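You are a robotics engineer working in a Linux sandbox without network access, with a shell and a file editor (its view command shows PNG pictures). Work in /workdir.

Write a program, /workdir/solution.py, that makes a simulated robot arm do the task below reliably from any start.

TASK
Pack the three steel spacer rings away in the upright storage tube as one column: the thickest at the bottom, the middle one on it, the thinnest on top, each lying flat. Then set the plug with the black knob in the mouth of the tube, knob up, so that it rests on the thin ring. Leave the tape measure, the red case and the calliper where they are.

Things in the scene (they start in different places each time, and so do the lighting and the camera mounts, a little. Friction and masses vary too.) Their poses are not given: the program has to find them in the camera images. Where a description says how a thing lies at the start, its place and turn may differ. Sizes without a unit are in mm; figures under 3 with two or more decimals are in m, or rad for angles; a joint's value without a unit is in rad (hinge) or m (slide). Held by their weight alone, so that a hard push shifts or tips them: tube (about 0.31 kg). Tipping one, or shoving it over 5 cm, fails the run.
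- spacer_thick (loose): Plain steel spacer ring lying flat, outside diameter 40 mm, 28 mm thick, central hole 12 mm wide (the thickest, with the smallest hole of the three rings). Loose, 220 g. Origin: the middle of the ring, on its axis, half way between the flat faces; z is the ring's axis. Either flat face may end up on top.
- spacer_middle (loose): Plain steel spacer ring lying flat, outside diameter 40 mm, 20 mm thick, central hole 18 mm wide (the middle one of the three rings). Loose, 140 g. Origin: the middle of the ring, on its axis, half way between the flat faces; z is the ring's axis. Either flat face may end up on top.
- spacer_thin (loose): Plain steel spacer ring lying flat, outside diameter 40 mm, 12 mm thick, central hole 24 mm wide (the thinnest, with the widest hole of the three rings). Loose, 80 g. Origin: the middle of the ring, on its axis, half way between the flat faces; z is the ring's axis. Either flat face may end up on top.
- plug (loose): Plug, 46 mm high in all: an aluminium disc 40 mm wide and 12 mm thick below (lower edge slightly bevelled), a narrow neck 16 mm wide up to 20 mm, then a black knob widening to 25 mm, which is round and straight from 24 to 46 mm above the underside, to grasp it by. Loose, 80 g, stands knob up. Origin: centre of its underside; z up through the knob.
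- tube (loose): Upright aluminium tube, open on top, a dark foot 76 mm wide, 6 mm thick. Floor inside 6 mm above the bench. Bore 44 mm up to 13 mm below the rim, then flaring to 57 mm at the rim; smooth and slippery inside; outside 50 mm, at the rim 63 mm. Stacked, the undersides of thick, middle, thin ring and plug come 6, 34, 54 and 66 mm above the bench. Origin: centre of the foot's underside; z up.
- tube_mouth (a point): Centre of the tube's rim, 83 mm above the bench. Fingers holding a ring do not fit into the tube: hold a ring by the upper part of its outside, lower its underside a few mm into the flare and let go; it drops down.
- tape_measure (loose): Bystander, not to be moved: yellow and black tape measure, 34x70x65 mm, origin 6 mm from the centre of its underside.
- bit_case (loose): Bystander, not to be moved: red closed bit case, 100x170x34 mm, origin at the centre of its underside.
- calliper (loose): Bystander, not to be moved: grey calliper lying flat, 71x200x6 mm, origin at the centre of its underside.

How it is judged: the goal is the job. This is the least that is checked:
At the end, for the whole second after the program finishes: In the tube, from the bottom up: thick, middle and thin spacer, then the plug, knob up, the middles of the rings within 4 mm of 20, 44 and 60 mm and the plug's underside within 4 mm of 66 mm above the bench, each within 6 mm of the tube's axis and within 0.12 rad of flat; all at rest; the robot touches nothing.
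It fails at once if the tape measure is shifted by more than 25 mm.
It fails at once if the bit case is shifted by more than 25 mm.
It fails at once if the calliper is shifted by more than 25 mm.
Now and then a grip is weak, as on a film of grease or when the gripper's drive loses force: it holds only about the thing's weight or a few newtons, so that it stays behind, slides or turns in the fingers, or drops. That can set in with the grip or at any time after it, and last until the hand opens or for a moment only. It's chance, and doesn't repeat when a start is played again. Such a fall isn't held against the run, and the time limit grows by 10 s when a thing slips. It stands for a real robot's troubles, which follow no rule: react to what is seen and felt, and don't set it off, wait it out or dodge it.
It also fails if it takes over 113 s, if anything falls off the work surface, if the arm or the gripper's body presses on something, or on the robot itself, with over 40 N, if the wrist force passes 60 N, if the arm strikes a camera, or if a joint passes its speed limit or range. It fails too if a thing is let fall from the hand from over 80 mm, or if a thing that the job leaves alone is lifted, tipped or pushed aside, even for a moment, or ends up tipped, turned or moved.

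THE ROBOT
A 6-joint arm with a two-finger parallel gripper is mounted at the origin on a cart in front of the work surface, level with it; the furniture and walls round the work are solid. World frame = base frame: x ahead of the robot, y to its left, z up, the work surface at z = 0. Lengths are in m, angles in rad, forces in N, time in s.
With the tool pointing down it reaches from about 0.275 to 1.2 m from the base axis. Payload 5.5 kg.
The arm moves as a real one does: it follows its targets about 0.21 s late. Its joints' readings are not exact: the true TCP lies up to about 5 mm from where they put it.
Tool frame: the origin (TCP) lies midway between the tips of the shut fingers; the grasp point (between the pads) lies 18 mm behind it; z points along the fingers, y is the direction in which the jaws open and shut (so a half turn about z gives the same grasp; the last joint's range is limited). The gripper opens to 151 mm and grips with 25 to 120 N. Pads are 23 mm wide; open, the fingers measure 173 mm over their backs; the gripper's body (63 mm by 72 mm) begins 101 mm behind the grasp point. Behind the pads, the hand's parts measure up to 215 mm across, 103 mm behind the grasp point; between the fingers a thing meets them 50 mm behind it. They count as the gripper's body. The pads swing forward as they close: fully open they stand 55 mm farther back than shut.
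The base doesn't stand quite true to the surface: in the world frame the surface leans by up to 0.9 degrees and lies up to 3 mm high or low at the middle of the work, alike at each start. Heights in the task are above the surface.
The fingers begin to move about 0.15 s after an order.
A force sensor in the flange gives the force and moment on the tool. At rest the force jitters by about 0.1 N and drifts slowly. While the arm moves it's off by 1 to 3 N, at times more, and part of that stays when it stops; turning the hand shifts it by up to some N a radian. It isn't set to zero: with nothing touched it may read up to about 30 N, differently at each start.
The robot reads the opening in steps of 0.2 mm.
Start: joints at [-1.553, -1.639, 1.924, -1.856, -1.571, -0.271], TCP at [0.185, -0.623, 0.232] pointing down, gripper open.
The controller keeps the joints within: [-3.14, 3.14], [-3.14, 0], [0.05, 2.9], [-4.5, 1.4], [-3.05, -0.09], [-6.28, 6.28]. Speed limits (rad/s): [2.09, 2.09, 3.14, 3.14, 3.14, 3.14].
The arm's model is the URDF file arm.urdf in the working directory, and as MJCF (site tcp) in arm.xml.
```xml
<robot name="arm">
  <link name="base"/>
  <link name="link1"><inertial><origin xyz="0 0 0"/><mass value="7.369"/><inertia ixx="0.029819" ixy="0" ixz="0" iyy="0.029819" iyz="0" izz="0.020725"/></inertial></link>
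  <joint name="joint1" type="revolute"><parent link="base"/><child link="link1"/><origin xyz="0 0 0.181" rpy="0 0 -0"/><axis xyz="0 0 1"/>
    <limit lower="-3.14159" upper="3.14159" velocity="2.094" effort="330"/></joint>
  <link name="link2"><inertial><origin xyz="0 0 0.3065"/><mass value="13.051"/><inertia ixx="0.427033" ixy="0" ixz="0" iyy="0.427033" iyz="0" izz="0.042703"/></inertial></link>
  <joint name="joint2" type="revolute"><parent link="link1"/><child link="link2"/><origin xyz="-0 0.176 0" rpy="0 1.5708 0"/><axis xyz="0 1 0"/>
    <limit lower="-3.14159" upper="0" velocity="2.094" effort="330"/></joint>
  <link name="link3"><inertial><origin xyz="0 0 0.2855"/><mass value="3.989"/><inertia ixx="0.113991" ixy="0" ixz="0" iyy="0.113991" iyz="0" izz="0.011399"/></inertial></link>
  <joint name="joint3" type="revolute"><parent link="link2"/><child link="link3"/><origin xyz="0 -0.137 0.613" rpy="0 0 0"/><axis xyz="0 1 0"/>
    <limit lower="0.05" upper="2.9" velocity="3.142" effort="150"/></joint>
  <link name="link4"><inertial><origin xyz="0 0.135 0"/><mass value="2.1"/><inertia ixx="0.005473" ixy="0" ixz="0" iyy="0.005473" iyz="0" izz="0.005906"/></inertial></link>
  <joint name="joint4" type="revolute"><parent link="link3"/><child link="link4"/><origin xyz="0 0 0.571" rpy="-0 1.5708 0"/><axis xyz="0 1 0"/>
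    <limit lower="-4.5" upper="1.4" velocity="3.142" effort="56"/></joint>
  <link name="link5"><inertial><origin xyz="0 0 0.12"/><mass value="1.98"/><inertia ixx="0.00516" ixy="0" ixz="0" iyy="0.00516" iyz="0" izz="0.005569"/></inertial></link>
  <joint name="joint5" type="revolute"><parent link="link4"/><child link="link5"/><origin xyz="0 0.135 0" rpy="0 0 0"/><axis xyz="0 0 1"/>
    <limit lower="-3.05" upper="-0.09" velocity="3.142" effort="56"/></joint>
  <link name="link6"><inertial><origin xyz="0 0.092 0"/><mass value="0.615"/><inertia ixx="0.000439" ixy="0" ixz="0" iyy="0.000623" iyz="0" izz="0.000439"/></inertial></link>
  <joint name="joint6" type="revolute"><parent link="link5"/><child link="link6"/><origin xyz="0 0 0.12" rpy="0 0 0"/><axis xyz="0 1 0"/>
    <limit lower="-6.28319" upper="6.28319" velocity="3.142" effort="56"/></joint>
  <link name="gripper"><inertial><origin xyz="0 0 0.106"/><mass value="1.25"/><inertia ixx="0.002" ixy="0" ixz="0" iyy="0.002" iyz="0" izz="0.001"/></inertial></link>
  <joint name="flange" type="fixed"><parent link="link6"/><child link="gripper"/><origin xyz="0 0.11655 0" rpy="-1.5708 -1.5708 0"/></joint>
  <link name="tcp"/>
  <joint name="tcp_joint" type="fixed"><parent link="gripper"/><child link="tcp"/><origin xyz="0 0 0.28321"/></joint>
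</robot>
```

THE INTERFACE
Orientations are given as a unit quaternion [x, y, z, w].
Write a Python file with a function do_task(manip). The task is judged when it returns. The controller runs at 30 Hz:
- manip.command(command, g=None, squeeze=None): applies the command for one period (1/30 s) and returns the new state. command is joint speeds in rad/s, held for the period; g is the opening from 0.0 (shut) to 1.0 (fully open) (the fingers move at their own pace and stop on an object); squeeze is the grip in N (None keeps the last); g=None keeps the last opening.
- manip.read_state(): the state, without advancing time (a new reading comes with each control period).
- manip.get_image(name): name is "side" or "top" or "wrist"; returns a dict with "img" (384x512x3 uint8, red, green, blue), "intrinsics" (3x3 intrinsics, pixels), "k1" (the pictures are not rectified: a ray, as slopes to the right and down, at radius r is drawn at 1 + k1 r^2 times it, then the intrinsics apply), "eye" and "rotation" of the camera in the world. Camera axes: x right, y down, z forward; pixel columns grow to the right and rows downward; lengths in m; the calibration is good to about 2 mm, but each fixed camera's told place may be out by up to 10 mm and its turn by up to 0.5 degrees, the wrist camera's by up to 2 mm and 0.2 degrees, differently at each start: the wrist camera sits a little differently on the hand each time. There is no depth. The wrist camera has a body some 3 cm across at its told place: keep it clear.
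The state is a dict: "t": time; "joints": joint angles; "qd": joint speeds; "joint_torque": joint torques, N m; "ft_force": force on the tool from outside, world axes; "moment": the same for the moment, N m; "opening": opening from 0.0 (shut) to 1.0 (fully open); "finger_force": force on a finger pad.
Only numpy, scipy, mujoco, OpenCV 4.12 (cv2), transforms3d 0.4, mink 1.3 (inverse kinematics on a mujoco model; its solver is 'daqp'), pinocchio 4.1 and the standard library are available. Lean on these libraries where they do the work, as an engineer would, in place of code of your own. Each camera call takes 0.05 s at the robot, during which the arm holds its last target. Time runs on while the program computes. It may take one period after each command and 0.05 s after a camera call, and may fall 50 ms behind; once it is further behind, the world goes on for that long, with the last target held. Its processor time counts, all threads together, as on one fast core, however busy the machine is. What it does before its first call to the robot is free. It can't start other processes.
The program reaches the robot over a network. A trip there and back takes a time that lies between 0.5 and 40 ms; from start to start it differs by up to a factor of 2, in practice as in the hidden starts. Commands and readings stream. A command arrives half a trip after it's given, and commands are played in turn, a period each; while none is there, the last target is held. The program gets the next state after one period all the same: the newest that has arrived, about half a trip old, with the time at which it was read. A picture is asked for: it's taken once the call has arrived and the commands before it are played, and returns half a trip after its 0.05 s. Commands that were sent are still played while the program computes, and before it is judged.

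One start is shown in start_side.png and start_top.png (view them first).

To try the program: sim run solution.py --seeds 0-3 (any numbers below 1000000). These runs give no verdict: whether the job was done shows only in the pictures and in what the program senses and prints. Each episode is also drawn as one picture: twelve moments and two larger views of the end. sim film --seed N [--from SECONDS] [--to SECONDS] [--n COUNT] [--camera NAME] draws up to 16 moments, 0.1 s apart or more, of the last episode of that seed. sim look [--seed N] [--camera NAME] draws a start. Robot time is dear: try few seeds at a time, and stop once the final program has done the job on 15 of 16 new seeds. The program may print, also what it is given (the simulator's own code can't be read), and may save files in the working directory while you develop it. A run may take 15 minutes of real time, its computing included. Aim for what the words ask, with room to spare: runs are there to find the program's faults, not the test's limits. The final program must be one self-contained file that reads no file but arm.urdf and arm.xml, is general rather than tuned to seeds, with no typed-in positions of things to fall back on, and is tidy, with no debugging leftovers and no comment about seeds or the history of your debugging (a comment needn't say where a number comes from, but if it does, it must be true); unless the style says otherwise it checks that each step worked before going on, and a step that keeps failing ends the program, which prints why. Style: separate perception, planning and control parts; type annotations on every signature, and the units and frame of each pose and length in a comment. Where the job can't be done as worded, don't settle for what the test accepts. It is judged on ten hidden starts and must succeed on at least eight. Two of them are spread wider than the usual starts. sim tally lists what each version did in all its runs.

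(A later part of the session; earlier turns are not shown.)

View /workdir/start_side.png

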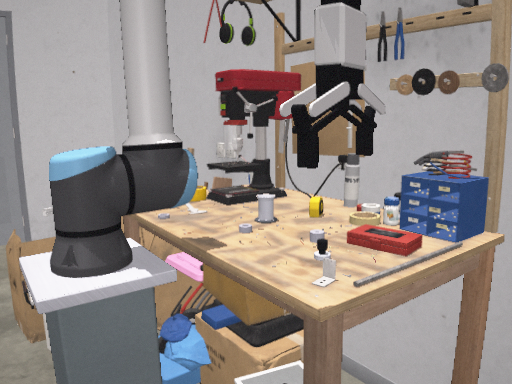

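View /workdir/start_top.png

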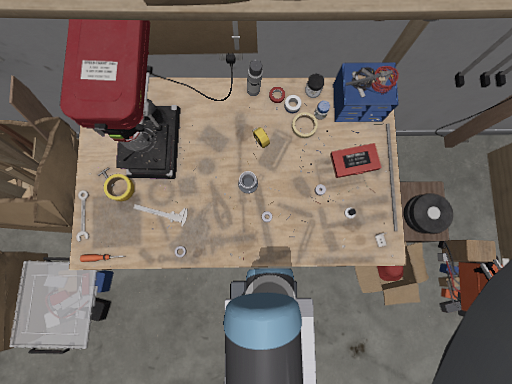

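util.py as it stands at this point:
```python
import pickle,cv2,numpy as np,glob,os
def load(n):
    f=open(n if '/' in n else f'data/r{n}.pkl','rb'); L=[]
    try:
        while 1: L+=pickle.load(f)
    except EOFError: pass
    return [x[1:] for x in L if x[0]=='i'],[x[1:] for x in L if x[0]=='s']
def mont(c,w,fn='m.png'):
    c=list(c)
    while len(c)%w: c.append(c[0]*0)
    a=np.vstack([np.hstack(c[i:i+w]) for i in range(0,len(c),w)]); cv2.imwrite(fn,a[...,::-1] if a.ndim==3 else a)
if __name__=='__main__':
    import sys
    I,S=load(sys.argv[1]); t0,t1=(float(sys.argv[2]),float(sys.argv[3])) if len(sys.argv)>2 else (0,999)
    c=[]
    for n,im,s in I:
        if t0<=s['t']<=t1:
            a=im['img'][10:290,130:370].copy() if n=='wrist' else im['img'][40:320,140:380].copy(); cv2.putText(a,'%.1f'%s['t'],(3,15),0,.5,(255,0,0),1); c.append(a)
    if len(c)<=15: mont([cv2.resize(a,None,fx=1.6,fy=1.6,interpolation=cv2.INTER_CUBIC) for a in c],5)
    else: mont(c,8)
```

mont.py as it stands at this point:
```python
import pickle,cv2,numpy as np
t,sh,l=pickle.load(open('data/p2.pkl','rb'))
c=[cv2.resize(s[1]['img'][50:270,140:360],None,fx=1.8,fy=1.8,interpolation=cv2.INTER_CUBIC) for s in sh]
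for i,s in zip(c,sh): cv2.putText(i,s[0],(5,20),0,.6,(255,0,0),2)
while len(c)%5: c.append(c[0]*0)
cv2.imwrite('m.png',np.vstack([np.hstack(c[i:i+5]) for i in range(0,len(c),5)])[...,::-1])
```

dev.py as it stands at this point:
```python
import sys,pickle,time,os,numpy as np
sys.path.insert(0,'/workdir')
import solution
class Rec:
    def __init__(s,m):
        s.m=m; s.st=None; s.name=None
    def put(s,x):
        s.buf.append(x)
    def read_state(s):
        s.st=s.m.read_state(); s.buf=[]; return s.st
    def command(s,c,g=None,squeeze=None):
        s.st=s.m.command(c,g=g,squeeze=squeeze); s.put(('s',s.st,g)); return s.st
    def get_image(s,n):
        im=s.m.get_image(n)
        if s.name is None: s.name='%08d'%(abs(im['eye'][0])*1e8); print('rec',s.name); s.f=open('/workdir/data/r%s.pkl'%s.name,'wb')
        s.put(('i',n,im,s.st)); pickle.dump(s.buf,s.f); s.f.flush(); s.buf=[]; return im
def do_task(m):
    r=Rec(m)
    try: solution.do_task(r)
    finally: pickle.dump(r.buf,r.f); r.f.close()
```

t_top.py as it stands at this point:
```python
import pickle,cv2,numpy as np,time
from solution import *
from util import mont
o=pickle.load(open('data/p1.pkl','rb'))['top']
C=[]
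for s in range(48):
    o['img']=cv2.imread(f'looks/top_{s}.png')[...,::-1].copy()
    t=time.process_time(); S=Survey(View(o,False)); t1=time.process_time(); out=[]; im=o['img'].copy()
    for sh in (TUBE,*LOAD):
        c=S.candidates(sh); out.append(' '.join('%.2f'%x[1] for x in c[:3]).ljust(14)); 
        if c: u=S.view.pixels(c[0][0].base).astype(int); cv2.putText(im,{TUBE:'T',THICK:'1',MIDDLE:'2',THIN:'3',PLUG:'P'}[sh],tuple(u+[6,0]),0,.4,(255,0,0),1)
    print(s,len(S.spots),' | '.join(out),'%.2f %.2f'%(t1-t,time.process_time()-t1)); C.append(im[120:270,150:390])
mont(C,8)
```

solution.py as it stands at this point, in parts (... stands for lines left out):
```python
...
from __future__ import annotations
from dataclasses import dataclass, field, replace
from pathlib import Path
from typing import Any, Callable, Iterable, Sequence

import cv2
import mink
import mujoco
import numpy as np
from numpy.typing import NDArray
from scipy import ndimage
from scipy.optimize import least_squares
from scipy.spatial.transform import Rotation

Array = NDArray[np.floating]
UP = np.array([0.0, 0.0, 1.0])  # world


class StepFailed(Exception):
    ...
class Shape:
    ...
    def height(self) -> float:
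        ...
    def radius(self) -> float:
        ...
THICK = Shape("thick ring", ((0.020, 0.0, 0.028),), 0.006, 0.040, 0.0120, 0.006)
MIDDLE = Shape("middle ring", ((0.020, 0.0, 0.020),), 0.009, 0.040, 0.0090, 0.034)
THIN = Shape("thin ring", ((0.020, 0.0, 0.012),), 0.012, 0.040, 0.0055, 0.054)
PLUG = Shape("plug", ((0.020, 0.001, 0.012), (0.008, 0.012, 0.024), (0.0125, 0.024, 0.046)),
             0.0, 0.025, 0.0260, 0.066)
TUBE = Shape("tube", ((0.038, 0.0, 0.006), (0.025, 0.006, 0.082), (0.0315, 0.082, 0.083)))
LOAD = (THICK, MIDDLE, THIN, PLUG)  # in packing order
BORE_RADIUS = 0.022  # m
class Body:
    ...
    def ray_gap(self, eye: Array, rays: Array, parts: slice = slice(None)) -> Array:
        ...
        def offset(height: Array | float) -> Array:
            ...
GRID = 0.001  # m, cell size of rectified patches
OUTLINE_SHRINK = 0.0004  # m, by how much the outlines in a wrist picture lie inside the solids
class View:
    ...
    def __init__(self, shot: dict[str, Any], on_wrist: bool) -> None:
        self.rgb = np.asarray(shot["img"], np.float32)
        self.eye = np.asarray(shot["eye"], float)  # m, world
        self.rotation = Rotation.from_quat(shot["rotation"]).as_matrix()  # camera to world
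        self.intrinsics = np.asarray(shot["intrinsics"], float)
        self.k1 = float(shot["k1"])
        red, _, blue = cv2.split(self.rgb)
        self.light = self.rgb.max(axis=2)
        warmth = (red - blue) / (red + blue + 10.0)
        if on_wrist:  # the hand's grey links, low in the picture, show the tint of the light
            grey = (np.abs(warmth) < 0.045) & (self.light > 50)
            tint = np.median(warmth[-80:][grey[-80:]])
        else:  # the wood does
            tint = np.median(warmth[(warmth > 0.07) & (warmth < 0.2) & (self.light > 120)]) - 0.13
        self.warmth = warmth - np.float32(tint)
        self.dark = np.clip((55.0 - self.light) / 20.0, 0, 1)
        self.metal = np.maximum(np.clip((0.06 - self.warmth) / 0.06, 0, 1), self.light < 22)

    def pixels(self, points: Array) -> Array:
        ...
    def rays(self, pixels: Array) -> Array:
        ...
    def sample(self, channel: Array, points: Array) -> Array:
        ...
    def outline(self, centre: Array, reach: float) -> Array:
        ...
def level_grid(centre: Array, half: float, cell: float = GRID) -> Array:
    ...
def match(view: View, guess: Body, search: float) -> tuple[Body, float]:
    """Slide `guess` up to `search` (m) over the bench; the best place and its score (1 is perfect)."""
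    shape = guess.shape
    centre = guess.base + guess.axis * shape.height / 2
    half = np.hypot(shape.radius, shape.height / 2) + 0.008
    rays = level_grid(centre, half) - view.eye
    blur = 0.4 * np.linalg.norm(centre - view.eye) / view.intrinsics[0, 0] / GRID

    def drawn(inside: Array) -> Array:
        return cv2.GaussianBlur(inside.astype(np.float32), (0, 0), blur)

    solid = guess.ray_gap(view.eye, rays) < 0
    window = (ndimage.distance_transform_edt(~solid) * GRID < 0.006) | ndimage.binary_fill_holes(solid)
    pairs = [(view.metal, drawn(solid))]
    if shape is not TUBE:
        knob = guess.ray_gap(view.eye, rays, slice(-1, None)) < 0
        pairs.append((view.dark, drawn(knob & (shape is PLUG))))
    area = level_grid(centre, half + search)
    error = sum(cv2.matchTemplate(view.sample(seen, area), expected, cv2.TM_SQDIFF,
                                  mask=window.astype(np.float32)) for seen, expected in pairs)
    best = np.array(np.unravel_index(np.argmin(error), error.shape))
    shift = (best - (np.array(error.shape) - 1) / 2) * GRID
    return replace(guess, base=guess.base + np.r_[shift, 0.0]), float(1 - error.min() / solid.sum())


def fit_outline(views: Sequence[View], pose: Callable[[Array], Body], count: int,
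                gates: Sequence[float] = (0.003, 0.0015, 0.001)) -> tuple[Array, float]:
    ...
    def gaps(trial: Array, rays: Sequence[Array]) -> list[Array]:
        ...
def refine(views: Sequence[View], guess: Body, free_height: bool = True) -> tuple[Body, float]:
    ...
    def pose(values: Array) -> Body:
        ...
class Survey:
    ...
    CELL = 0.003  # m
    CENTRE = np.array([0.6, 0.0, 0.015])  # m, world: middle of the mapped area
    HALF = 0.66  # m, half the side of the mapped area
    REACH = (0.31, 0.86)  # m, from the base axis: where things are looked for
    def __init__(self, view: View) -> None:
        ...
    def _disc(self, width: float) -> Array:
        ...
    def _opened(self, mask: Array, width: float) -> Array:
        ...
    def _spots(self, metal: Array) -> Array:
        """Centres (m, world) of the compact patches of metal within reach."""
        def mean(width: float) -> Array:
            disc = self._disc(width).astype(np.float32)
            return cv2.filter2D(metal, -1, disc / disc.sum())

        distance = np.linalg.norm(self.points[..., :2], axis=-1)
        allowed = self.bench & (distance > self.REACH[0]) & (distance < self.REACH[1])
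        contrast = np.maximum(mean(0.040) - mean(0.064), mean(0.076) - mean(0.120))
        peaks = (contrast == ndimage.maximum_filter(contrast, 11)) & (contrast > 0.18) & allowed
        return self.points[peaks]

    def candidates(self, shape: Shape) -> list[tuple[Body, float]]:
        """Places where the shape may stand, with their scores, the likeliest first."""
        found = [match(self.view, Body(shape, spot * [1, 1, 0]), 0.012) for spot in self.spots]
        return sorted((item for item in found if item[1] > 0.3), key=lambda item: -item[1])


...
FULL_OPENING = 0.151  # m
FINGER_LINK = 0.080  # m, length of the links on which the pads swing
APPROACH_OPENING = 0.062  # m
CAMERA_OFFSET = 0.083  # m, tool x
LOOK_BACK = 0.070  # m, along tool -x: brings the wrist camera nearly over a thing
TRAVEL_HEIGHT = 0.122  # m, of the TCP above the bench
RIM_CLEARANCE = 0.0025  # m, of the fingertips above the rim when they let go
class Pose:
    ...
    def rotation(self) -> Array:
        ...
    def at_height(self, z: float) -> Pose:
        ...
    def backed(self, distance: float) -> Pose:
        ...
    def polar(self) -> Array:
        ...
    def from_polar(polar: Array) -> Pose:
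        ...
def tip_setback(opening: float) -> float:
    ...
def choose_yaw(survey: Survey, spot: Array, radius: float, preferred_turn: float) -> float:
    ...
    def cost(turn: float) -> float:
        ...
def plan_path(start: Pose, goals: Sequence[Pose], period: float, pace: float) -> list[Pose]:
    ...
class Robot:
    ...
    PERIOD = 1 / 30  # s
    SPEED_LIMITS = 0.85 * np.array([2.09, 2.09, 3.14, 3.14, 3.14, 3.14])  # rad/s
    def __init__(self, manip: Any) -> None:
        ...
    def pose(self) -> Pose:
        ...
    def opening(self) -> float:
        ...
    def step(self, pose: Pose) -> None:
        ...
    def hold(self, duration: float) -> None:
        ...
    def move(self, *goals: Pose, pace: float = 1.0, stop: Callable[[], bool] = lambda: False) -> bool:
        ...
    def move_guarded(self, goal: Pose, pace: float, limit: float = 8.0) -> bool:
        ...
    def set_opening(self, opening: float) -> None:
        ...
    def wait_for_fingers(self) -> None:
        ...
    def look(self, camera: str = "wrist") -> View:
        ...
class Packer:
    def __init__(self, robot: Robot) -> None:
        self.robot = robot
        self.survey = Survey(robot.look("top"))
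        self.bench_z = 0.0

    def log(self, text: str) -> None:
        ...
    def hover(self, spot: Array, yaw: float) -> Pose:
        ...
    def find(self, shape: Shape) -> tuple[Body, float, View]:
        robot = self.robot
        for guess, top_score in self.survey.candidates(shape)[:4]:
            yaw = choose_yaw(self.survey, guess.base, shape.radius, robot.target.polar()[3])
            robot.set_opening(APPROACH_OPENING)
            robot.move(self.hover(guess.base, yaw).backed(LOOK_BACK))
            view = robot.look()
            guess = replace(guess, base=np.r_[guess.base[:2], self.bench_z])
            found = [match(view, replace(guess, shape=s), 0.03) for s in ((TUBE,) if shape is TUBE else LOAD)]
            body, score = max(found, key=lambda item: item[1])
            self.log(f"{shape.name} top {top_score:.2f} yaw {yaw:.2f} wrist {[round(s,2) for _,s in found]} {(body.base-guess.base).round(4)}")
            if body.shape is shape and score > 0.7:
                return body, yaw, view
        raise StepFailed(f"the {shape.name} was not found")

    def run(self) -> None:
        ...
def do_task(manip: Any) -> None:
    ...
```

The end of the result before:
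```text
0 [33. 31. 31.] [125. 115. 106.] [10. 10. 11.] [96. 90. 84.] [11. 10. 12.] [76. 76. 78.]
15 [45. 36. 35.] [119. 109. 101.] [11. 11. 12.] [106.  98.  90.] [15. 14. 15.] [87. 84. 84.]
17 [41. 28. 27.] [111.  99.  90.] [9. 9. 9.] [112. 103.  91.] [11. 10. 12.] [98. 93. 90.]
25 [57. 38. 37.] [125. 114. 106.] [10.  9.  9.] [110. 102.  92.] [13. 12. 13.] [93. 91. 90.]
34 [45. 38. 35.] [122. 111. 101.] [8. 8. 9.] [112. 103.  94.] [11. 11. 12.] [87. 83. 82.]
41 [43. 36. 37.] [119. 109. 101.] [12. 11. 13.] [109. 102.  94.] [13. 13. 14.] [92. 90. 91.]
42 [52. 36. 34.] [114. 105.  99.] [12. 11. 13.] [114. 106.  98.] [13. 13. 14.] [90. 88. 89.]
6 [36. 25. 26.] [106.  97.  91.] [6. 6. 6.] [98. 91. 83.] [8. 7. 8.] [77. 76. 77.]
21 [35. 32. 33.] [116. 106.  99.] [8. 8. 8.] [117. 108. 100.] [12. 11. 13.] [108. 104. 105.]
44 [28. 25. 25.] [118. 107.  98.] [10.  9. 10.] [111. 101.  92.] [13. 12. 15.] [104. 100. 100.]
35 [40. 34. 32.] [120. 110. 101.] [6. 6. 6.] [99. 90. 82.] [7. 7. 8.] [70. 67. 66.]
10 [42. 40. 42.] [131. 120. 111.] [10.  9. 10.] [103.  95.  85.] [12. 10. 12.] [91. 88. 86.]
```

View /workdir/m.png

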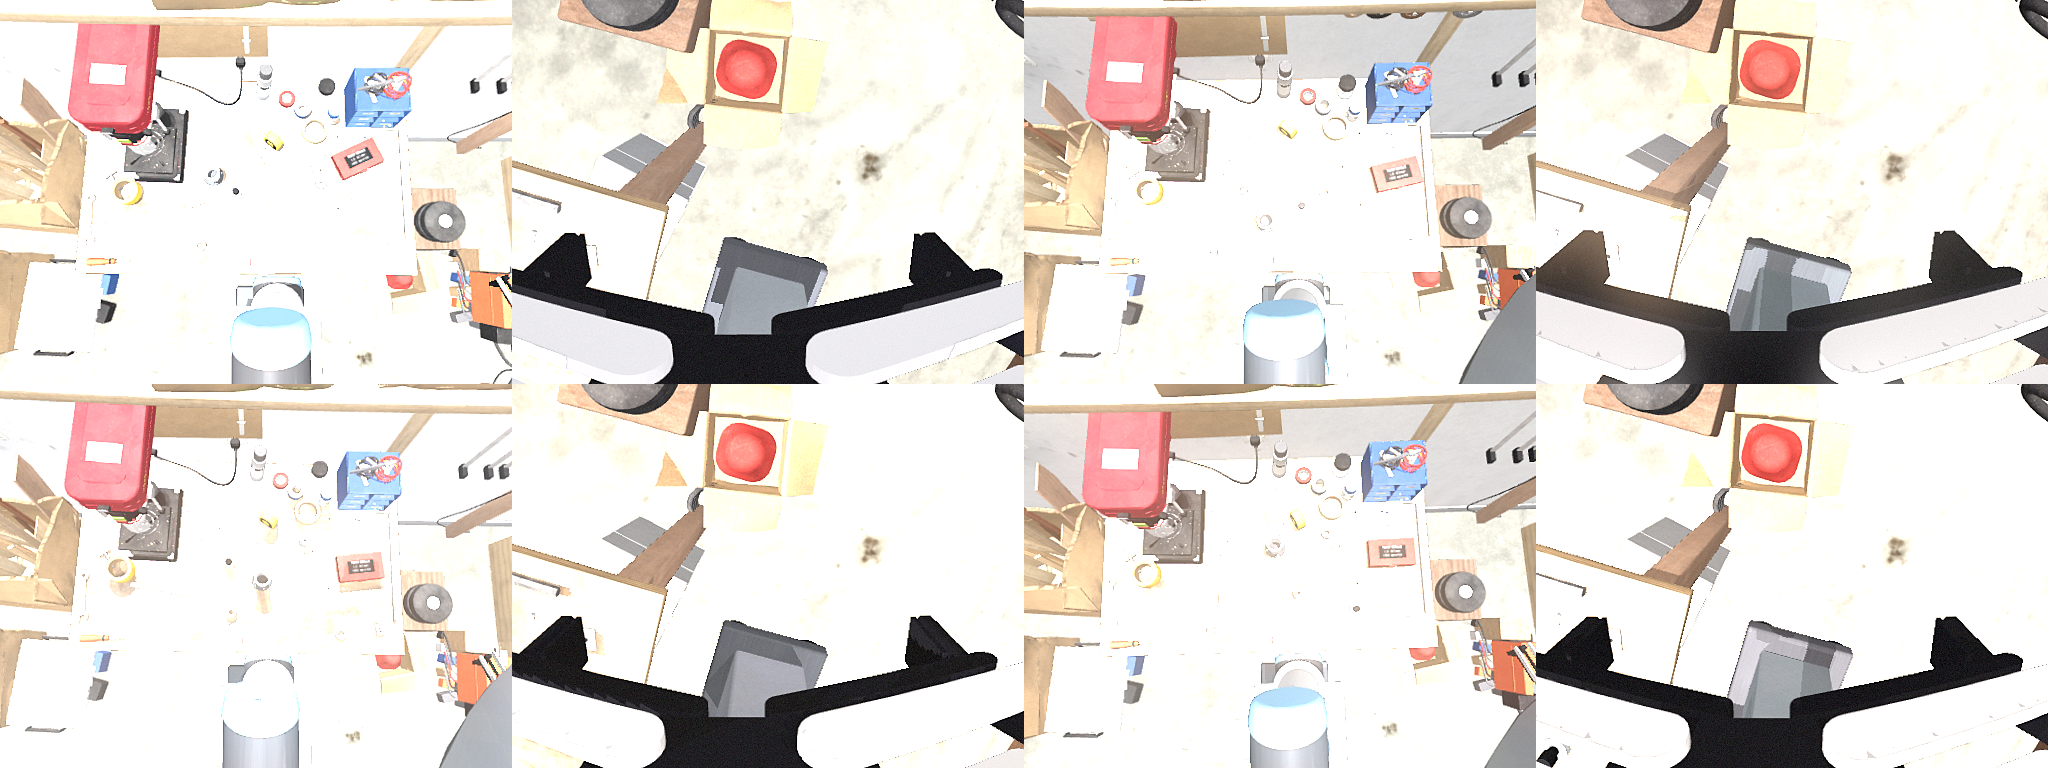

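```bash
cd /workdir; python - <<'E'
import cv2,numpy as np
i=cv2.imread('looks/w_15.png')[...,::-1].astype('f4')/255
m=(cv2.blur(i,(3,3)).max(2)<.27); m[:235]=0; m[:335,190:330]=0
m=cv2.erode(m.astype('u1'),np.ones((7,7)))>0
print(m.sum(),(i[245:290:5,55]*255), i[200,60]*255)
res=[]
for gam in (1,2.2):
  L=i**gam
  for thr in (0,.3,.4,.5,.6,.7,.8):
    for sg in (6,10,15,22,32):
      for mode in (0,1):
        src=np.maximum(L-thr**gam,0) if mode==0 else L*np.clip(L.mean(2,keepdims=True)-thr**gam,0,1)
        b=cv2.GaussianBlur(src,(0,0),sg); A=np.c_[b[m].ravel(),np.ones(m.sum()*3)]; y=L[m].ravel()
        x=np.linalg.lstsq(A,y,rcond=None)[0]; e=np.maximum(A@x,0)**(1/gam)-i[m].ravel(); res.append((round(e.std()*255,2),gam,thr,sg,mode,x.round(3)))
for r in sorted(res,key=lambda r:r[0])[:10]: print(r)
E
```

```text
16347 [[49. 40. 34.]
 [45. 38. 32.]
 [46. 39. 33.]
 [44. 38. 33.]
 [40. 33. 28.]
 [35. 29. 23.]
 [37. 30. 26.]
 [32. 28. 24.]
 [32. 25. 25.]] [203. 168. 135.]
(np.float64(2.84), 2.2, 0.3, 32, 0, array([0.076, 0.001]))
(np.float64(3.0), 1, 0.3, 32, 0, array([0.539, 0.049]))
(np.float64(3.13), 2.2, 0, 22, 0, array([0.067, 0.001]))
(np.float64(3.17), 1, 0, 32, 1, array([0.43 , 0.042]))
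(np.float64(3.19), 2.2, 0.3, 22, 0, array([0.082, 0.002]))
(np.float64(3.22), 2.2, 0, 32, 1, array([0.13 , 0.001]))
(np.float64(3.31), 1, 0.3, 32, 1, array([0.795, 0.054]))
(np.float64(3.41), 2.2, 0, 32, 0, array([ 0.062, -0.   ]))
(np.float64(3.46), 1, 0.3, 22, 0, array([0.581, 0.058]))
(np.float64(3.46), 2.2, 0.3, 32, 1, array([0.15 , 0.002]))
```

```bash
cd /workdir; python - <<'E'
import cv2,numpy as np
from util import mont
C=[]
for s in (0,15,17,25,34,41,42,6,21,44,35,10):
    i=cv2.imread(f'looks/top_{s}.png')[...,::-1].astype('f4')/255; L=i**2.2; b=cv2.GaussianBlur(L,(0,0),25)
    r=cv2.blur(L,(2,2))[...,0]/b[...,0]; print(s,np.percentile(r,[.1,.3,1,2]).round(3),np.percentile(r[80:260,80:400],[.1,.3,1,2]).round(3))
    if s in (0,15,25,34,41,42): C.append(cv2.applyColorMap(np.clip(r/.3*255,0,255).astype('u1'),cv2.COLORMAP_JET)[...,::-1])
mont(C,3)
E
```

View /workdir/m.png

```text
0 [0.017 0.029 0.071 0.142] [0.017 0.024 0.046 0.077]
15 [0.052 0.084 0.132 0.189] [0.061 0.079 0.111 0.138]
17 [0.055 0.075 0.108 0.177] [0.065 0.079 0.094 0.126]
25 [0.082 0.099 0.145 0.211] [0.077 0.086 0.114 0.143]
34 [0.074 0.121 0.149 0.215] [0.105 0.123 0.138 0.172]
41 [0.026 0.063 0.135 0.216] [0.044 0.062 0.097 0.157]
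42 [0.088 0.104 0.142 0.204] [0.085 0.097 0.116 0.145]
6 [0.017 0.056 0.105 0.162] [0.051 0.06  0.089 0.117]
21 [0.014 0.053 0.126 0.182] [0.04  0.057 0.105 0.142]
44 [0.01  0.018 0.053 0.123] [0.01  0.015 0.028 0.063]
35 [0.035 0.093 0.145 0.204] [0.111 0.125 0.143 0.17 ]
10 [0.028 0.047 0.112 0.195] [0.032 0.043 0.095 0.13 ]
```

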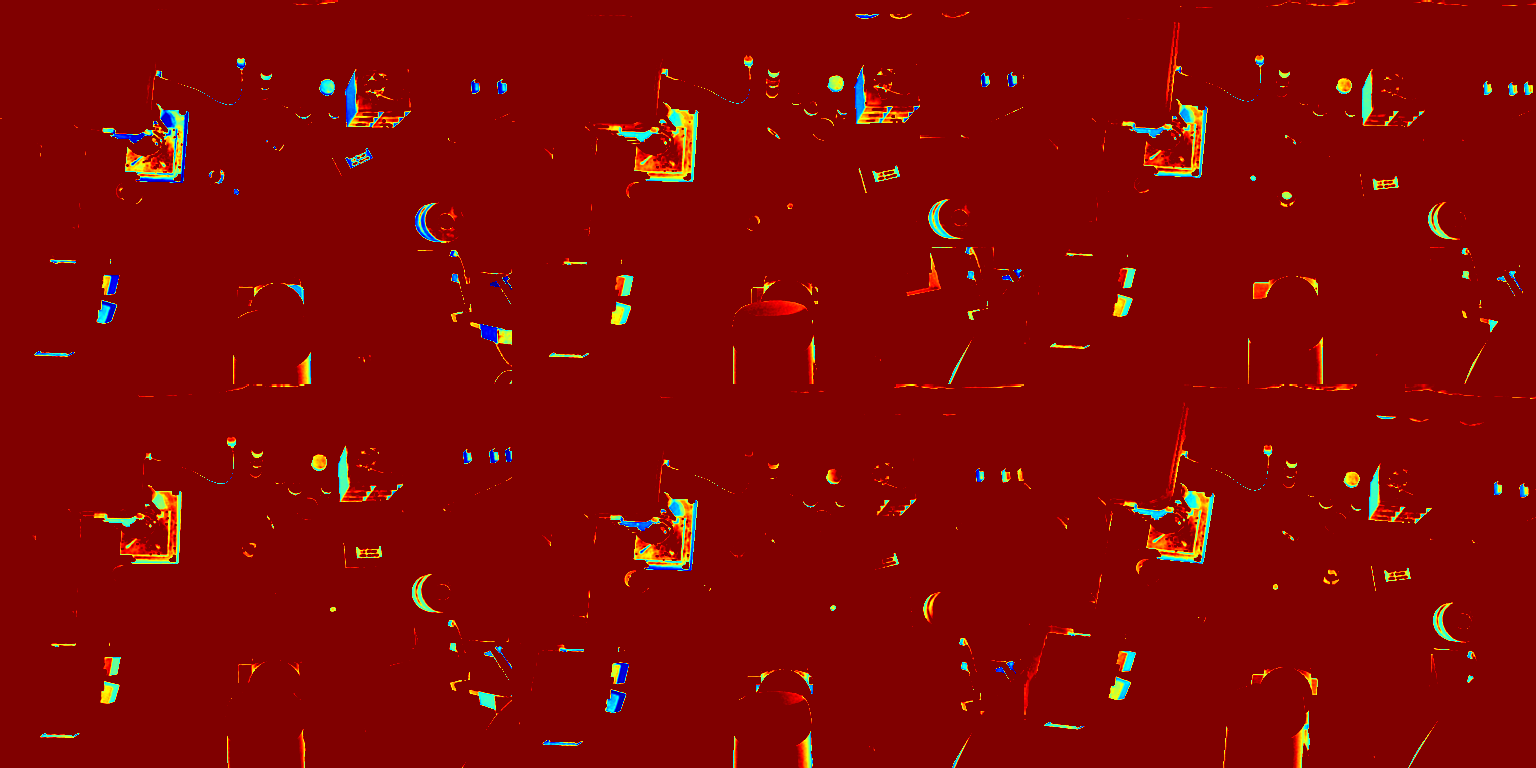

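```bash
cd /workdir; python - <<'E'
s=open('solution.py').read()
s=s.replace("""        self.dark = np.clip((55.0 - self.light) / 20.0, 0, 1)
        self.metal = np.maximum(np.clip((0.06 - self.warmth) / 0.06, 0, 1), self.light < 22)
""","""        brightness = self.light / np.percentile(self.light[::4, ::4], 85)
        # Glare from the wood tints dark things, so the dimmer a pixel, the warmer it may be.
        limit = np.interp(brightness, [0.15, 0.30, 0.45, 0.75], [0.30, 0.09, 0.065, 0.035])
        self.metal = np.clip(0.5 + (limit - self.warmth) / 0.04, 0, 1).astype(np.float32)
        self.dark = np.clip((0.6 - brightness) / 0.15, 0, 1).astype(np.float32)
""")
a=s.index("    window = (ndimage"); b=s.index("    best = np.array(np.unravel")
s=s[:a]+"""    filled = ndimage.binary_fill_holes(solid)
    border = ~filled & (ndimage.distance_transform_edt(~filled) * GRID < 0.006)
    tests = [(view.metal, drawn(solid), filled / filled.sum() + border / border.sum())]
    if shape is PLUG:
        knob = guess.ray_gap(view.eye, rays, slice(-1, None)) < -0.003
        tests.append((view.dark, drawn(solid), 0.3 * knob / knob.sum()))
    area = level_grid(centre, half + search)
    error = sum(cv2.matchTemplate(view.sample(seen, area), expected, cv2.TM_SQDIFF,
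                                  mask=np.sqrt(weights).astype(np.float32)) for seen, expected, weights in tests)
"""+s[b:]
s=s.replace("float(1 - error.min() / solid.sum())","float(1 - error.min())")
a=s.index("    def candidates"); b=s.index("# ====",a)
s=s[:a]+'''    def candidates(self, shapes: Sequence[Shape]) -> dict[Shape, list[Body]]:
        """For each shape the places where it may stand, the likeliest first."""
        found = [[match(self.view, Body(shape, spot * [1, 1, 0]), 0.012) for spot in self.spots] for shape in shapes]
        scores = np.array([[score for _, score in row] for row in found])
        self.scores = scores
        ranks = scores.copy()
        ranks[linear_sum_assignment(scores, maximize=True)] += 1
        return {shape: [found[i][j][0] for j in np.argsort(-ranks[i]) if scores[i, j] > 0.65]
                for i, shape in enumerate(shapes)}


'''+s[b:]
s=s.replace("import least_squares","import least_squares, linear_sum_assignment")
s=s.replace("(contrast > 0.18) & allowed","(contrast > 0.22) & allowed")
s=s.replace("        self.bench_z = 0.0\n","        self.bench_z = 0.0\n        self.places = self.survey.candidates((TUBE, *LOAD))\n")
s=s.replace("for guess, top_score in self.survey.candidates(shape)[:4]:","for guess in self.places[shape][:4]:").replace(" top {top_score:.2f}","")
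open('solution.py','w').write(s)
E
cat > t_top.py <<'E'
import pickle,cv2,numpy as np,time,sys
from solution import *
from util import mont
o=pickle.load(open('data/p1.pkl','rb'))['top']
C=[]
for s in range(int(sys.argv[1]),int(sys.argv[1])+48):
    o['img']=cv2.imread(f'looks/top_{s}.png')[...,::-1].copy()
    t=time.process_time(); S=Survey(View(o,False)); t1=time.process_time(); out=[]; im=o['img'].copy()
    cs=S.candidates((TUBE,*LOAD))
    for i,sh in enumerate((TUBE,*LOAD)):
        c=cs[sh]; out.append(' '.join('%.2f'%x for x in -np.sort(-S.scores[i])[:3 if 0<i<4 else 2])); 
        if c: u=S.view.pixels(c[0].base).astype(int); cv2.putText(im,{TUBE:'T',THICK:'1',MIDDLE:'2',THIN:'3',PLUG:'P'}[sh],tuple(u+[6,0]),0,.4,(255,0,0),1)
    print(s,len(S.spots),' | '.join(out),'%.2f %.2f'%(t1-t,time.process_time()-t1)); C.append(cv2.resize(im[130:270,150:390],None,fx=1.35,fy=1.35,interpolation=cv2.INTER_CUBIC))
mont(C,6)
E
python t_top.py 0
```

View /workdir/m.png

```text
0 21 0.98 0.69 | 0.95 0.91 0.84 | 0.94 0.93 0.91 | 0.97 0.93 0.79 | 0.96 0.74 0.10 0.42
1 17 0.97 0.69 | 0.97 0.90 0.86 | 0.95 0.91 0.84 | 0.97 0.90 0.75 | 0.97 0.75 0.10 0.34
2 22 0.97 0.67 | 0.96 0.88 0.87 | 0.95 0.91 0.85 | 0.94 0.88 0.77 | 0.95 0.74 0.10 0.45
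3 21 0.96 0.68 | 0.92 0.90 0.89 | 0.96 0.93 0.85 | 0.97 0.90 0.81 | 0.96 0.73 0.09 0.42
4 20 0.98 0.64 | 0.96 0.94 0.89 | 0.97 0.93 0.89 | 0.98 0.90 0.79 | 0.98 0.70 0.09 0.42
5 20 0.95 0.60 | 0.94 0.90 0.86 | 0.97 0.92 0.88 | 0.96 0.90 0.79 | 0.93 0.65 0.10 0.41
6 17 0.97 0.67 | 0.96 0.88 0.85 | 0.95 0.93 0.89 | 0.95 0.91 0.86 | 0.91 0.77 0.10 0.34
7 19 0.97 0.68 | 0.95 0.93 0.90 | 0.97 0.96 0.89 | 0.97 0.91 0.83 | 0.97 0.72 0.09 0.38
8 24 0.98 0.62 | 0.96 0.90 0.89 | 0.96 0.92 0.84 | 0.96 0.88 0.78 | 0.95 0.70 0.09 0.48
9 22 0.96 0.65 | 0.97 0.91 0.88 | 0.96 0.92 0.90 | 0.97 0.87 0.77 | 0.95 0.77 0.10 0.47
10 22 0.95 0.70 | 0.96 0.86 0.85 | 0.95 0.94 0.90 | 0.97 0.91 0.81 | 0.91 0.76 0.09 0.46
11 20 0.98 0.66 | 0.98 0.92 0.89 | 0.98 0.94 0.89 | 0.97 0.89 0.79 | 0.95 0.75 0.09 0.43
12 21 0.96 0.69 | 0.95 0.92 0.90 | 0.97 0.94 0.86 | 0.96 0.88 0.81 | 0.97 0.75 0.10 0.44
13 16 0.97 0.72 | 0.94 0.91 0.86 | 0.97 0.92 0.91 | 0.96 0.91 0.85 | 0.89 0.65 0.10 0.32
14 22 0.98 0.66 | 0.97 0.93 0.90 | 0.97 0.92 0.88 | 0.96 0.92 0.78 | 0.98 0.75 0.09 0.43
15 13 0.96 0.68 | 0.97 0.87 0.86 | 0.97 0.95 0.88 | 0.97 0.93 0.84 | 0.84 0.67 0.10 0.26
16 19 0.94 0.63 | 0.96 0.91 0.86 | 0.95 0.93 0.84 | 0.92 0.88 0.80 | 0.97 0.72 0.09 0.37
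17 16 0.98 0.66 | 0.98 0.94 0.90 | 0.97 0.94 0.86 | 0.94 0.91 0.78 | 0.96 0.70 0.09 0.32
18 19 0.95 0.68 | 0.95 0.91 0.88 | 0.96 0.93 0.87 | 0.96 0.90 0.79 | 0.97 0.74 0.09 0.36
19 16 0.96 0.69 | 0.93 0.89 0.82 | 0.92 0.91 0.84 | 0.94 0.89 0.78 | 0.96 0.73 0.09 0.33
20 15 0.96 0.57 | 0.97 0.90 0.88 | 0.96 0.91 0.83 | 0.94 0.88 0.74 | 0.96 0.71 0.09 0.31
21 18 0.90 0.68 | 0.94 0.88 0.84 | 0.94 0.92 0.84 | 0.95 0.91 0.78 | 0.94 0.72 0.09 0.37
22 21 0.96 0.67 | 0.97 0.87 0.81 | 0.92 0.92 0.87 | 0.97 0.90 0.78 | 0.95 0.72 0.09 0.44
23 22 0.95 0.66 | 0.97 0.93 0.91 | 0.96 0.91 0.89 | 0.98 0.88 0.76 | 0.98 0.73 0.10 0.46
24 19 0.95 0.66 | 0.94 0.94 0.92 | 0.98 0.93 0.89 | 0.96 0.90 0.79 | 0.97 0.76 0.09 0.38
25 18 0.89 0.67 | 0.92 0.90 0.76 | 0.97 0.92 0.86 | 0.95 0.90 0.87 | 0.74 0.72 0.09 0.37
26 17 0.96 0.67 | 0.98 0.90 0.88 | 0.97 0.94 0.84 | 0.95 0.89 0.80 | 0.96 0.76 0.09 0.34
27 20 0.94 0.66 | 0.96 0.90 0.86 | 0.97 0.91 0.87 | 0.97 0.90 0.77 | 0.94 0.75 0.09 0.40
28 23 0.98 0.75 | 0.97 0.92 0.89 | 0.97 0.93 0.84 | 0.97 0.89 0.79 | 0.96 0.69 0.10 0.46
29 21 0.97 0.69 | 0.97 0.91 0.90 | 0.97 0.92 0.90 | 0.97 0.91 0.77 | 0.96 0.76 0.09 0.38
30 18 0.97 0.65 | 0.95 0.93 0.90 | 0.96 0.92 0.92 | 0.96 0.90 0.77 | 0.97 0.74 0.09 0.33
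31 20 0.98 0.64 | 0.96 0.92 0.90 | 0.96 0.90 0.89 | 0.96 0.88 0.75 | 0.95 0.70 0.08 0.36
32 23 0.97 0.71 | 0.95 0.88 0.87 | 0.97 0.92 0.87 | 0.97 0.93 0.78 | 0.95 0.73 0.09 0.41
33 26 0.97 0.77 | 0.96 0.85 0.85 | 0.94 0.91 0.90 | 0.97 0.90 0.77 | 0.93 0.73 0.09 0.51
34 13 0.90 0.68 | 0.96 0.77 0.74 | 0.94 0.89 0.86 | 0.97 0.93 0.88 | 0.70 0.66 0.09 0.25
35 16 0.94 0.68 | 0.93 0.90 0.81 | 0.93 0.93 0.92 | 0.95 0.92 0.92 | 0.87 0.76 0.09 0.33
36 18 0.95 0.61 | 0.96 0.92 0.80 | 0.97 0.93 0.87 | 0.97 0.88 0.86 | 0.80 0.69 0.09 0.35
37 20 0.96 0.69 | 0.96 0.89 0.86 | 0.95 0.92 0.82 | 0.93 0.89 0.78 | 0.94 0.74 0.09 0.38
38 14 0.96 0.54 | 0.95 0.92 0.89 | 0.98 0.93 0.89 | 0.98 0.90 0.79 | 0.95 0.71 0.08 0.26
39 17 0.95 0.65 | 0.96 0.90 0.87 | 0.97 0.94 0.90 | 0.97 0.91 0.79 | 0.95 0.67 0.08 0.30
40 16 0.97 0.68 | 0.97 0.88 0.86 | 0.96 0.93 0.86 | 0.95 0.93 0.80 | 0.92 0.66 0.09 0.29
41 20 0.71 0.64 | 0.97 0.93 0.91 | 0.97 0.92 0.87 | 0.96 0.90 0.76 | 0.97 0.74 0.08 0.37
42 16 0.96 0.67 | 0.94 0.92 0.88 | 0.97 0.93 0.87 | 0.96 0.89 0.80 | 0.90 0.75 0.09 0.30
43 23 0.97 0.68 | 0.95 0.93 0.83 | 0.93 0.92 0.88 | 0.96 0.91 0.78 | 0.98 0.73 0.08 0.41
44 21 0.97 0.67 | 0.97 0.94 0.91 | 0.97 0.92 0.90 | 0.97 0.88 0.78 | 0.98 0.73 0.08 0.38
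45 19 0.97 0.67 | 0.97 0.94 0.92 | 0.97 0.93 0.89 | 0.94 0.88 0.79 | 0.97 0.73 0.08 0.32
46 16 0.96 0.49 | 0.98 0.91 0.88 | 0.97 0.93 0.84 | 0.96 0.88 0.79 | 0.95 0.70 0.08 0.28
47 24 0.96 0.69 | 0.97 0.91 0.90 | 0.97 0.95 0.87 | 0.97 0.89 0.80 | 0.97 0.74 0.09 0.43
```

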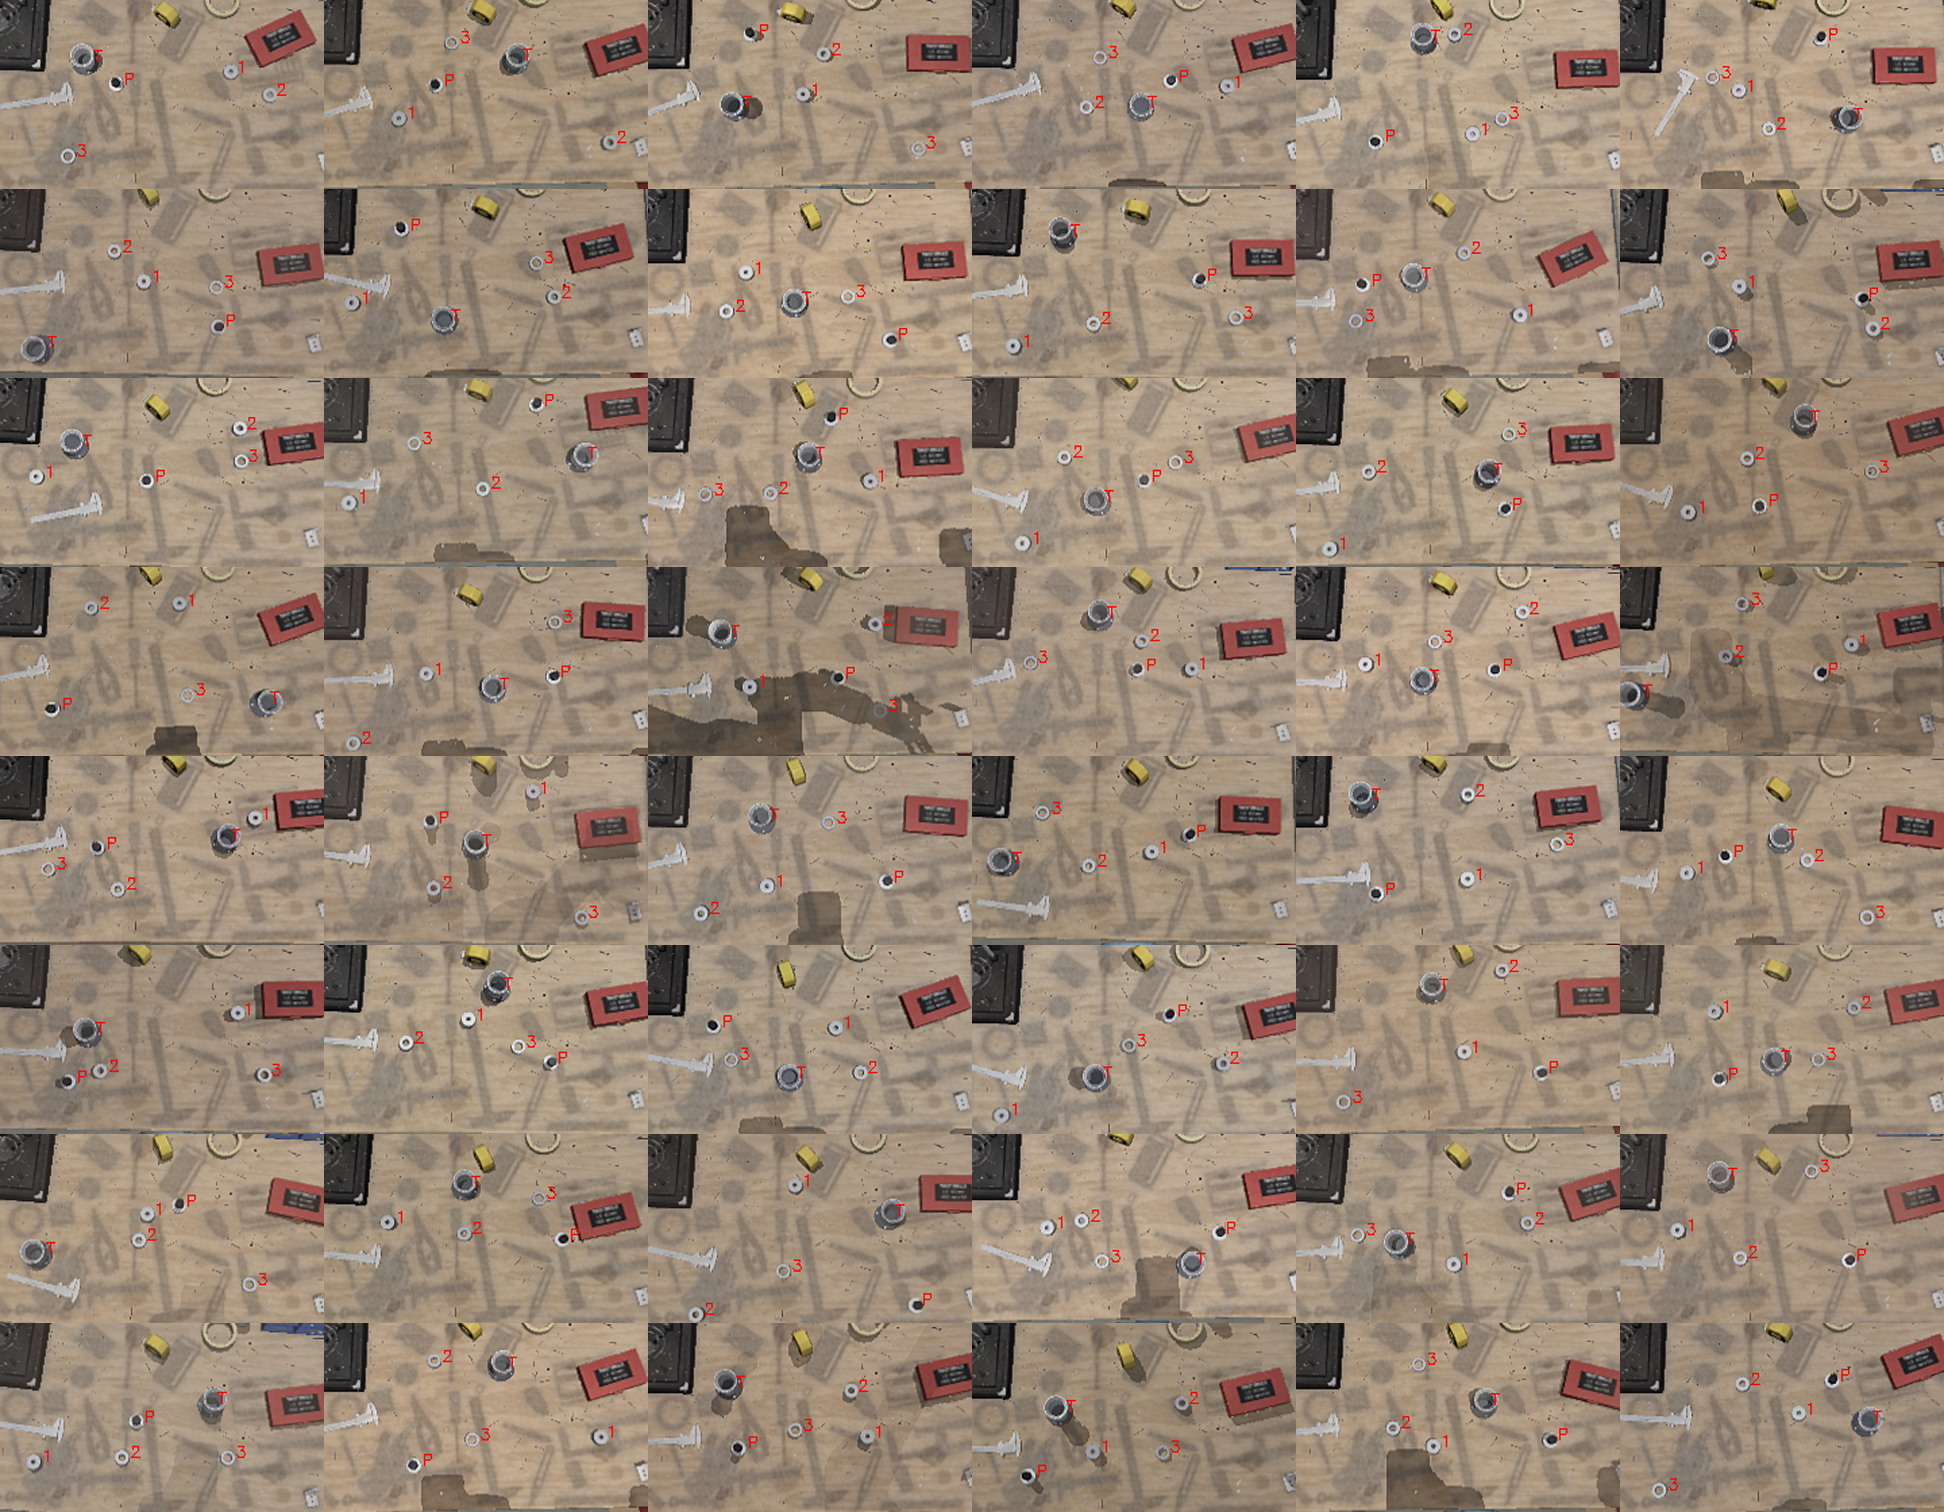

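```bash
cd /workdir; sim run dev.py --seeds 0; sim run dev.py --seeds 15; sim run dev.py --seeds 34
```

```text
seed 0: ran (55.08 s, 0.52 s of it while the program computed)
  peaks (forces smoothed over 0.04 s; joint_speed as a share of its limit): {'wrist_N': 14.27, 'joint_speed': 0.48}
  printed:
    rec 33864264
    [  4.2 s] tube yaw 0.53 wrist [0.95] [-0.004  0.002  0.   ]
    [  5.4 s] tube [ 0.6288  0.2362 -0.0016] 0.87 [ 0.6285  0.2365 -0.0022] 0.83
    [  7.4 s] thick ring yaw -0.27 wrist [0.91, 0.82, 0.62, 0.54] [-0.001  0.     0.   ]
    [  9.0 s] thick ring [ 0.5993 -0.1695  0.0016] 0.92 [ 0.5992 -0.169  -0.001 ] 0.77
    [ 10.5 s] grip True 0.0376 41.0
    [ 12.9 s] held [ 0.     -0.0007  0.0098] 0.61 0.0374 40.9 tube [ 0.6288  0.2362 -0.0022] 0.86
    [ 15.2 s] release True 0.0374 40.9
    [ 20.0 s] middle ring yaw -0.30 wrist [0.82, 0.95, 0.81, 0.5] [-0.001 -0.001  0.   ]
    [ 21.7 s] middle ring [ 0.5362 -0.2771  0.0025] 0.83 [ 0.5361 -0.2765 -0.0006] 0.71
    [ 23.1 s] grip True 0.0374 40.5
    [ 25.9 s] held [ 0.     -0.0006  0.0068] 0.64 0.0374 40.9 tube [ 0.6306  0.237  -0.0022] 0.87
    [ 28.1 s] release True 0.0374 40.9
    [ 32.5 s] thin ring yaw 0.81 wrist [0.69, 0.82, 0.96, 0.36] [-0.005 -0.001  0.   ]
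    [ 34.1 s] thin ring [0.3667 0.2743 0.0021] 0.76 [ 0.3662  0.2745 -0.0023] 0.68
    [ 35.6 s] grip True 0.0370 39.8
    [ 37.8 s] held [ 0.0001 -0.0005  0.0033] 0.68 0.0368 40.8 tube [ 0.6306  0.2369 -0.0022] 0.85
    [ 40.0 s] release True 0.0368 40.8
    [ 44.1 s] plug yaw 0.43 wrist [0.83, 0.77, 0.64, 0.97] [-0.002  0.001  0.   ]
    [ 45.6 s] plug [0.5651 0.148  0.0068] 0.88 [ 0.5647  0.1488 -0.0015] 0.55
    [ 47.2 s] grip True 0.0222 40.4
    [ 48.8 s] held [ 0.0005 -0.0006  0.0252] 0.41 0.0215 44.4 tube [ 0.6306  0.237  -0.0022] 0.85
    [ 51.0 s] release True 0.0215 44.5
seed 0 drawn, picture: /workdir/pics/film_5_0.png
1 run
seed 15: ran (52.98 s, 0.34 s of it while the program computed)
  peaks (forces smoothed over 0.04 s; joint_speed as a share of its limit): {'wrist_N': 12.13, 'joint_speed': 0.53}
  printed:
    rec 31782685
    [  3.1 s] tube yaw 0.26 wrist [0.96] [ 0.003 -0.003  0.   ]
    [  4.3 s] tube [ 4.472e-01  1.170e-01 -1.000e-04] 0.87 [ 4.471e-01  1.173e-01 -4.000e-04] 0.87
    [  5.9 s] thick ring yaw 0.76 wrist [0.96, 0.87, 0.67, 0.57] [ 0.002 -0.002  0.   ]
    [  7.6 s] thick ring [0.3365 0.3154 0.0023] 0.88 [ 0.336   0.3157 -0.0017] 0.72
    [  9.1 s] grip True 0.0376 40.9
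    [ 11.2 s] held [ 0.0001 -0.0029  0.0098] 0.65 0.0376 40.9 tube [ 4.472e-01  1.169e-01 -4.000e-04] 0.89
    [ 13.5 s] release True 0.0370 46.4
    [ 17.8 s] middle ring yaw 0.36 wrist [0.83, 0.95, 0.85, 0.56] [ 0.003 -0.002  0.   ]
    [ 19.4 s] middle ring [0.5705 0.2088 0.001 ] 0.89 [ 0.5701  0.2092 -0.0017] 0.81
    [ 20.9 s] grip True 0.0372 41.0
    [ 23.0 s] held [-0.0003 -0.0029  0.0068] 0.68 0.0372 40.8 tube [ 4.456e-01  1.177e-01 -4.000e-04] 0.88
    [ 25.3 s] release True 0.0372 40.8
    [ 29.7 s] thin ring yaw -0.17 wrist [0.65, 0.79, 0.95, 0.34] [ 0.004 -0.004  0.   ]
    [ 31.4 s] thin ring [ 0.5555 -0.0996  0.0021] 0.87 [ 0.5555 -0.099  -0.0008] 0.68
    [ 32.9 s] grip True 0.0368 40.4
    [ 35.0 s] held [ 0.0001 -0.003   0.0033] 0.72 0.0368 40.8 tube [ 4.456e-01  1.178e-01 -4.000e-04] 0.89
    [ 37.3 s] release True 0.0368 40.8
    [ 41.5 s] plug yaw -0.02 wrist [0.82, 0.77, 0.65, 0.97] [ 0.004 -0.004  0.   ]
    [ 43.0 s] plug [ 0.5038 -0.0118  0.0056] 0.88 [ 0.5039 -0.0113 -0.0006] 0.59
    [ 44.6 s] grip True 0.0222 40.3
    [ 46.6 s] held [ 0.0003 -0.0029  0.0252] 0.55 0.0222 40.1 tube [ 4.456e-01  1.178e-01 -4.000e-04] 0.87
    [ 48.8 s] release True 0.0222 40.1
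seed 15 drawn, picture: /workdir/pics/film_6_15.png
1 run
seed 34: ran (53.96 s, 0.34 s of it while the program computed)
  peaks (forces smoothed over 0.04 s; joint_speed as a share of its limit): {'wrist_N': 13.71, 'joint_speed': 0.52}
  printed:
    rec 33255494
    [  3.5 s] tube yaw -0.08 wrist [0.94] [0.008 0.011 0.   ]
    [  4.8 s] tube [6.54e-01 7.32e-02 2.00e-04] 0.89 [ 0.6539  0.0738 -0.0016] 0.70
    [  6.5 s] thick ring yaw -0.22 wrist [0.93, 0.85, 0.65, 0.58] [0.008 0.01  0.   ]
    [  8.1 s] thick ring [ 0.4753 -0.01    0.0028] 0.89 [ 0.4752 -0.0092 -0.0018] 0.61
    [  9.6 s] grip True 0.0376 40.3
    [ 11.6 s] held [ 0.0004 -0.0016  0.0098] 0.64 0.0376 40.9 tube [ 0.654   0.0737 -0.0016] 0.87
    [ 13.8 s] release True 0.0376 40.9
    [ 18.1 s] middle ring yaw -0.02 wrist [0.82, 0.94, 0.82, 0.53] [0.007 0.01  0.   ]
    [ 19.8 s] middle ring [ 0.7036 -0.1242  0.001 ] 0.88 [ 0.7034 -0.1233 -0.0015] 0.64
    [ 21.2 s] grip True 0.0372 41.7
    [ 23.3 s] held [ 0.0001 -0.0015  0.0068] 0.67 0.0372 41.0 tube [ 0.6531  0.0726 -0.0016] 0.86
    [ 25.5 s] release True 0.0372 41.0
    [ 30.0 s] thin ring yaw 0.56 wrist [0.68, 0.81, 0.96, 0.36] [0.007 0.013 0.   ]
    [ 31.7 s] thin ring [0.3489 0.3233 0.0019] 0.76 [ 0.3483  0.3241 -0.0022] 0.59
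    [ 33.1 s] grip True 0.0370 39.8
    [ 35.5 s] held [ 0.0001 -0.0015  0.0033] 0.69 0.0368 40.8 tube [ 0.6531  0.0725 -0.0016] 0.87
    [ 37.8 s] release True 0.0368 40.8
    [ 42.3 s] plug yaw -0.68 wrist [0.85, 0.79, 0.64, 0.97] [0.007 0.007 0.   ]
    [ 43.8 s] plug [ 0.4118 -0.219   0.0075] 0.90 [ 4.125e-01 -2.182e-01  4.000e-04] 0.49
    [ 45.3 s] grip True 0.0222 40.0
    [ 47.7 s] held [ 0.0003 -0.0014  0.0252] 0.57 0.0222 40.1 tube [ 0.6531  0.0726 -0.0016] 0.86
    [ 49.9 s] release True 0.0222 40.1
seed 34 drawn, picture: /workdir/pics/film_7_34.png
1 run
```

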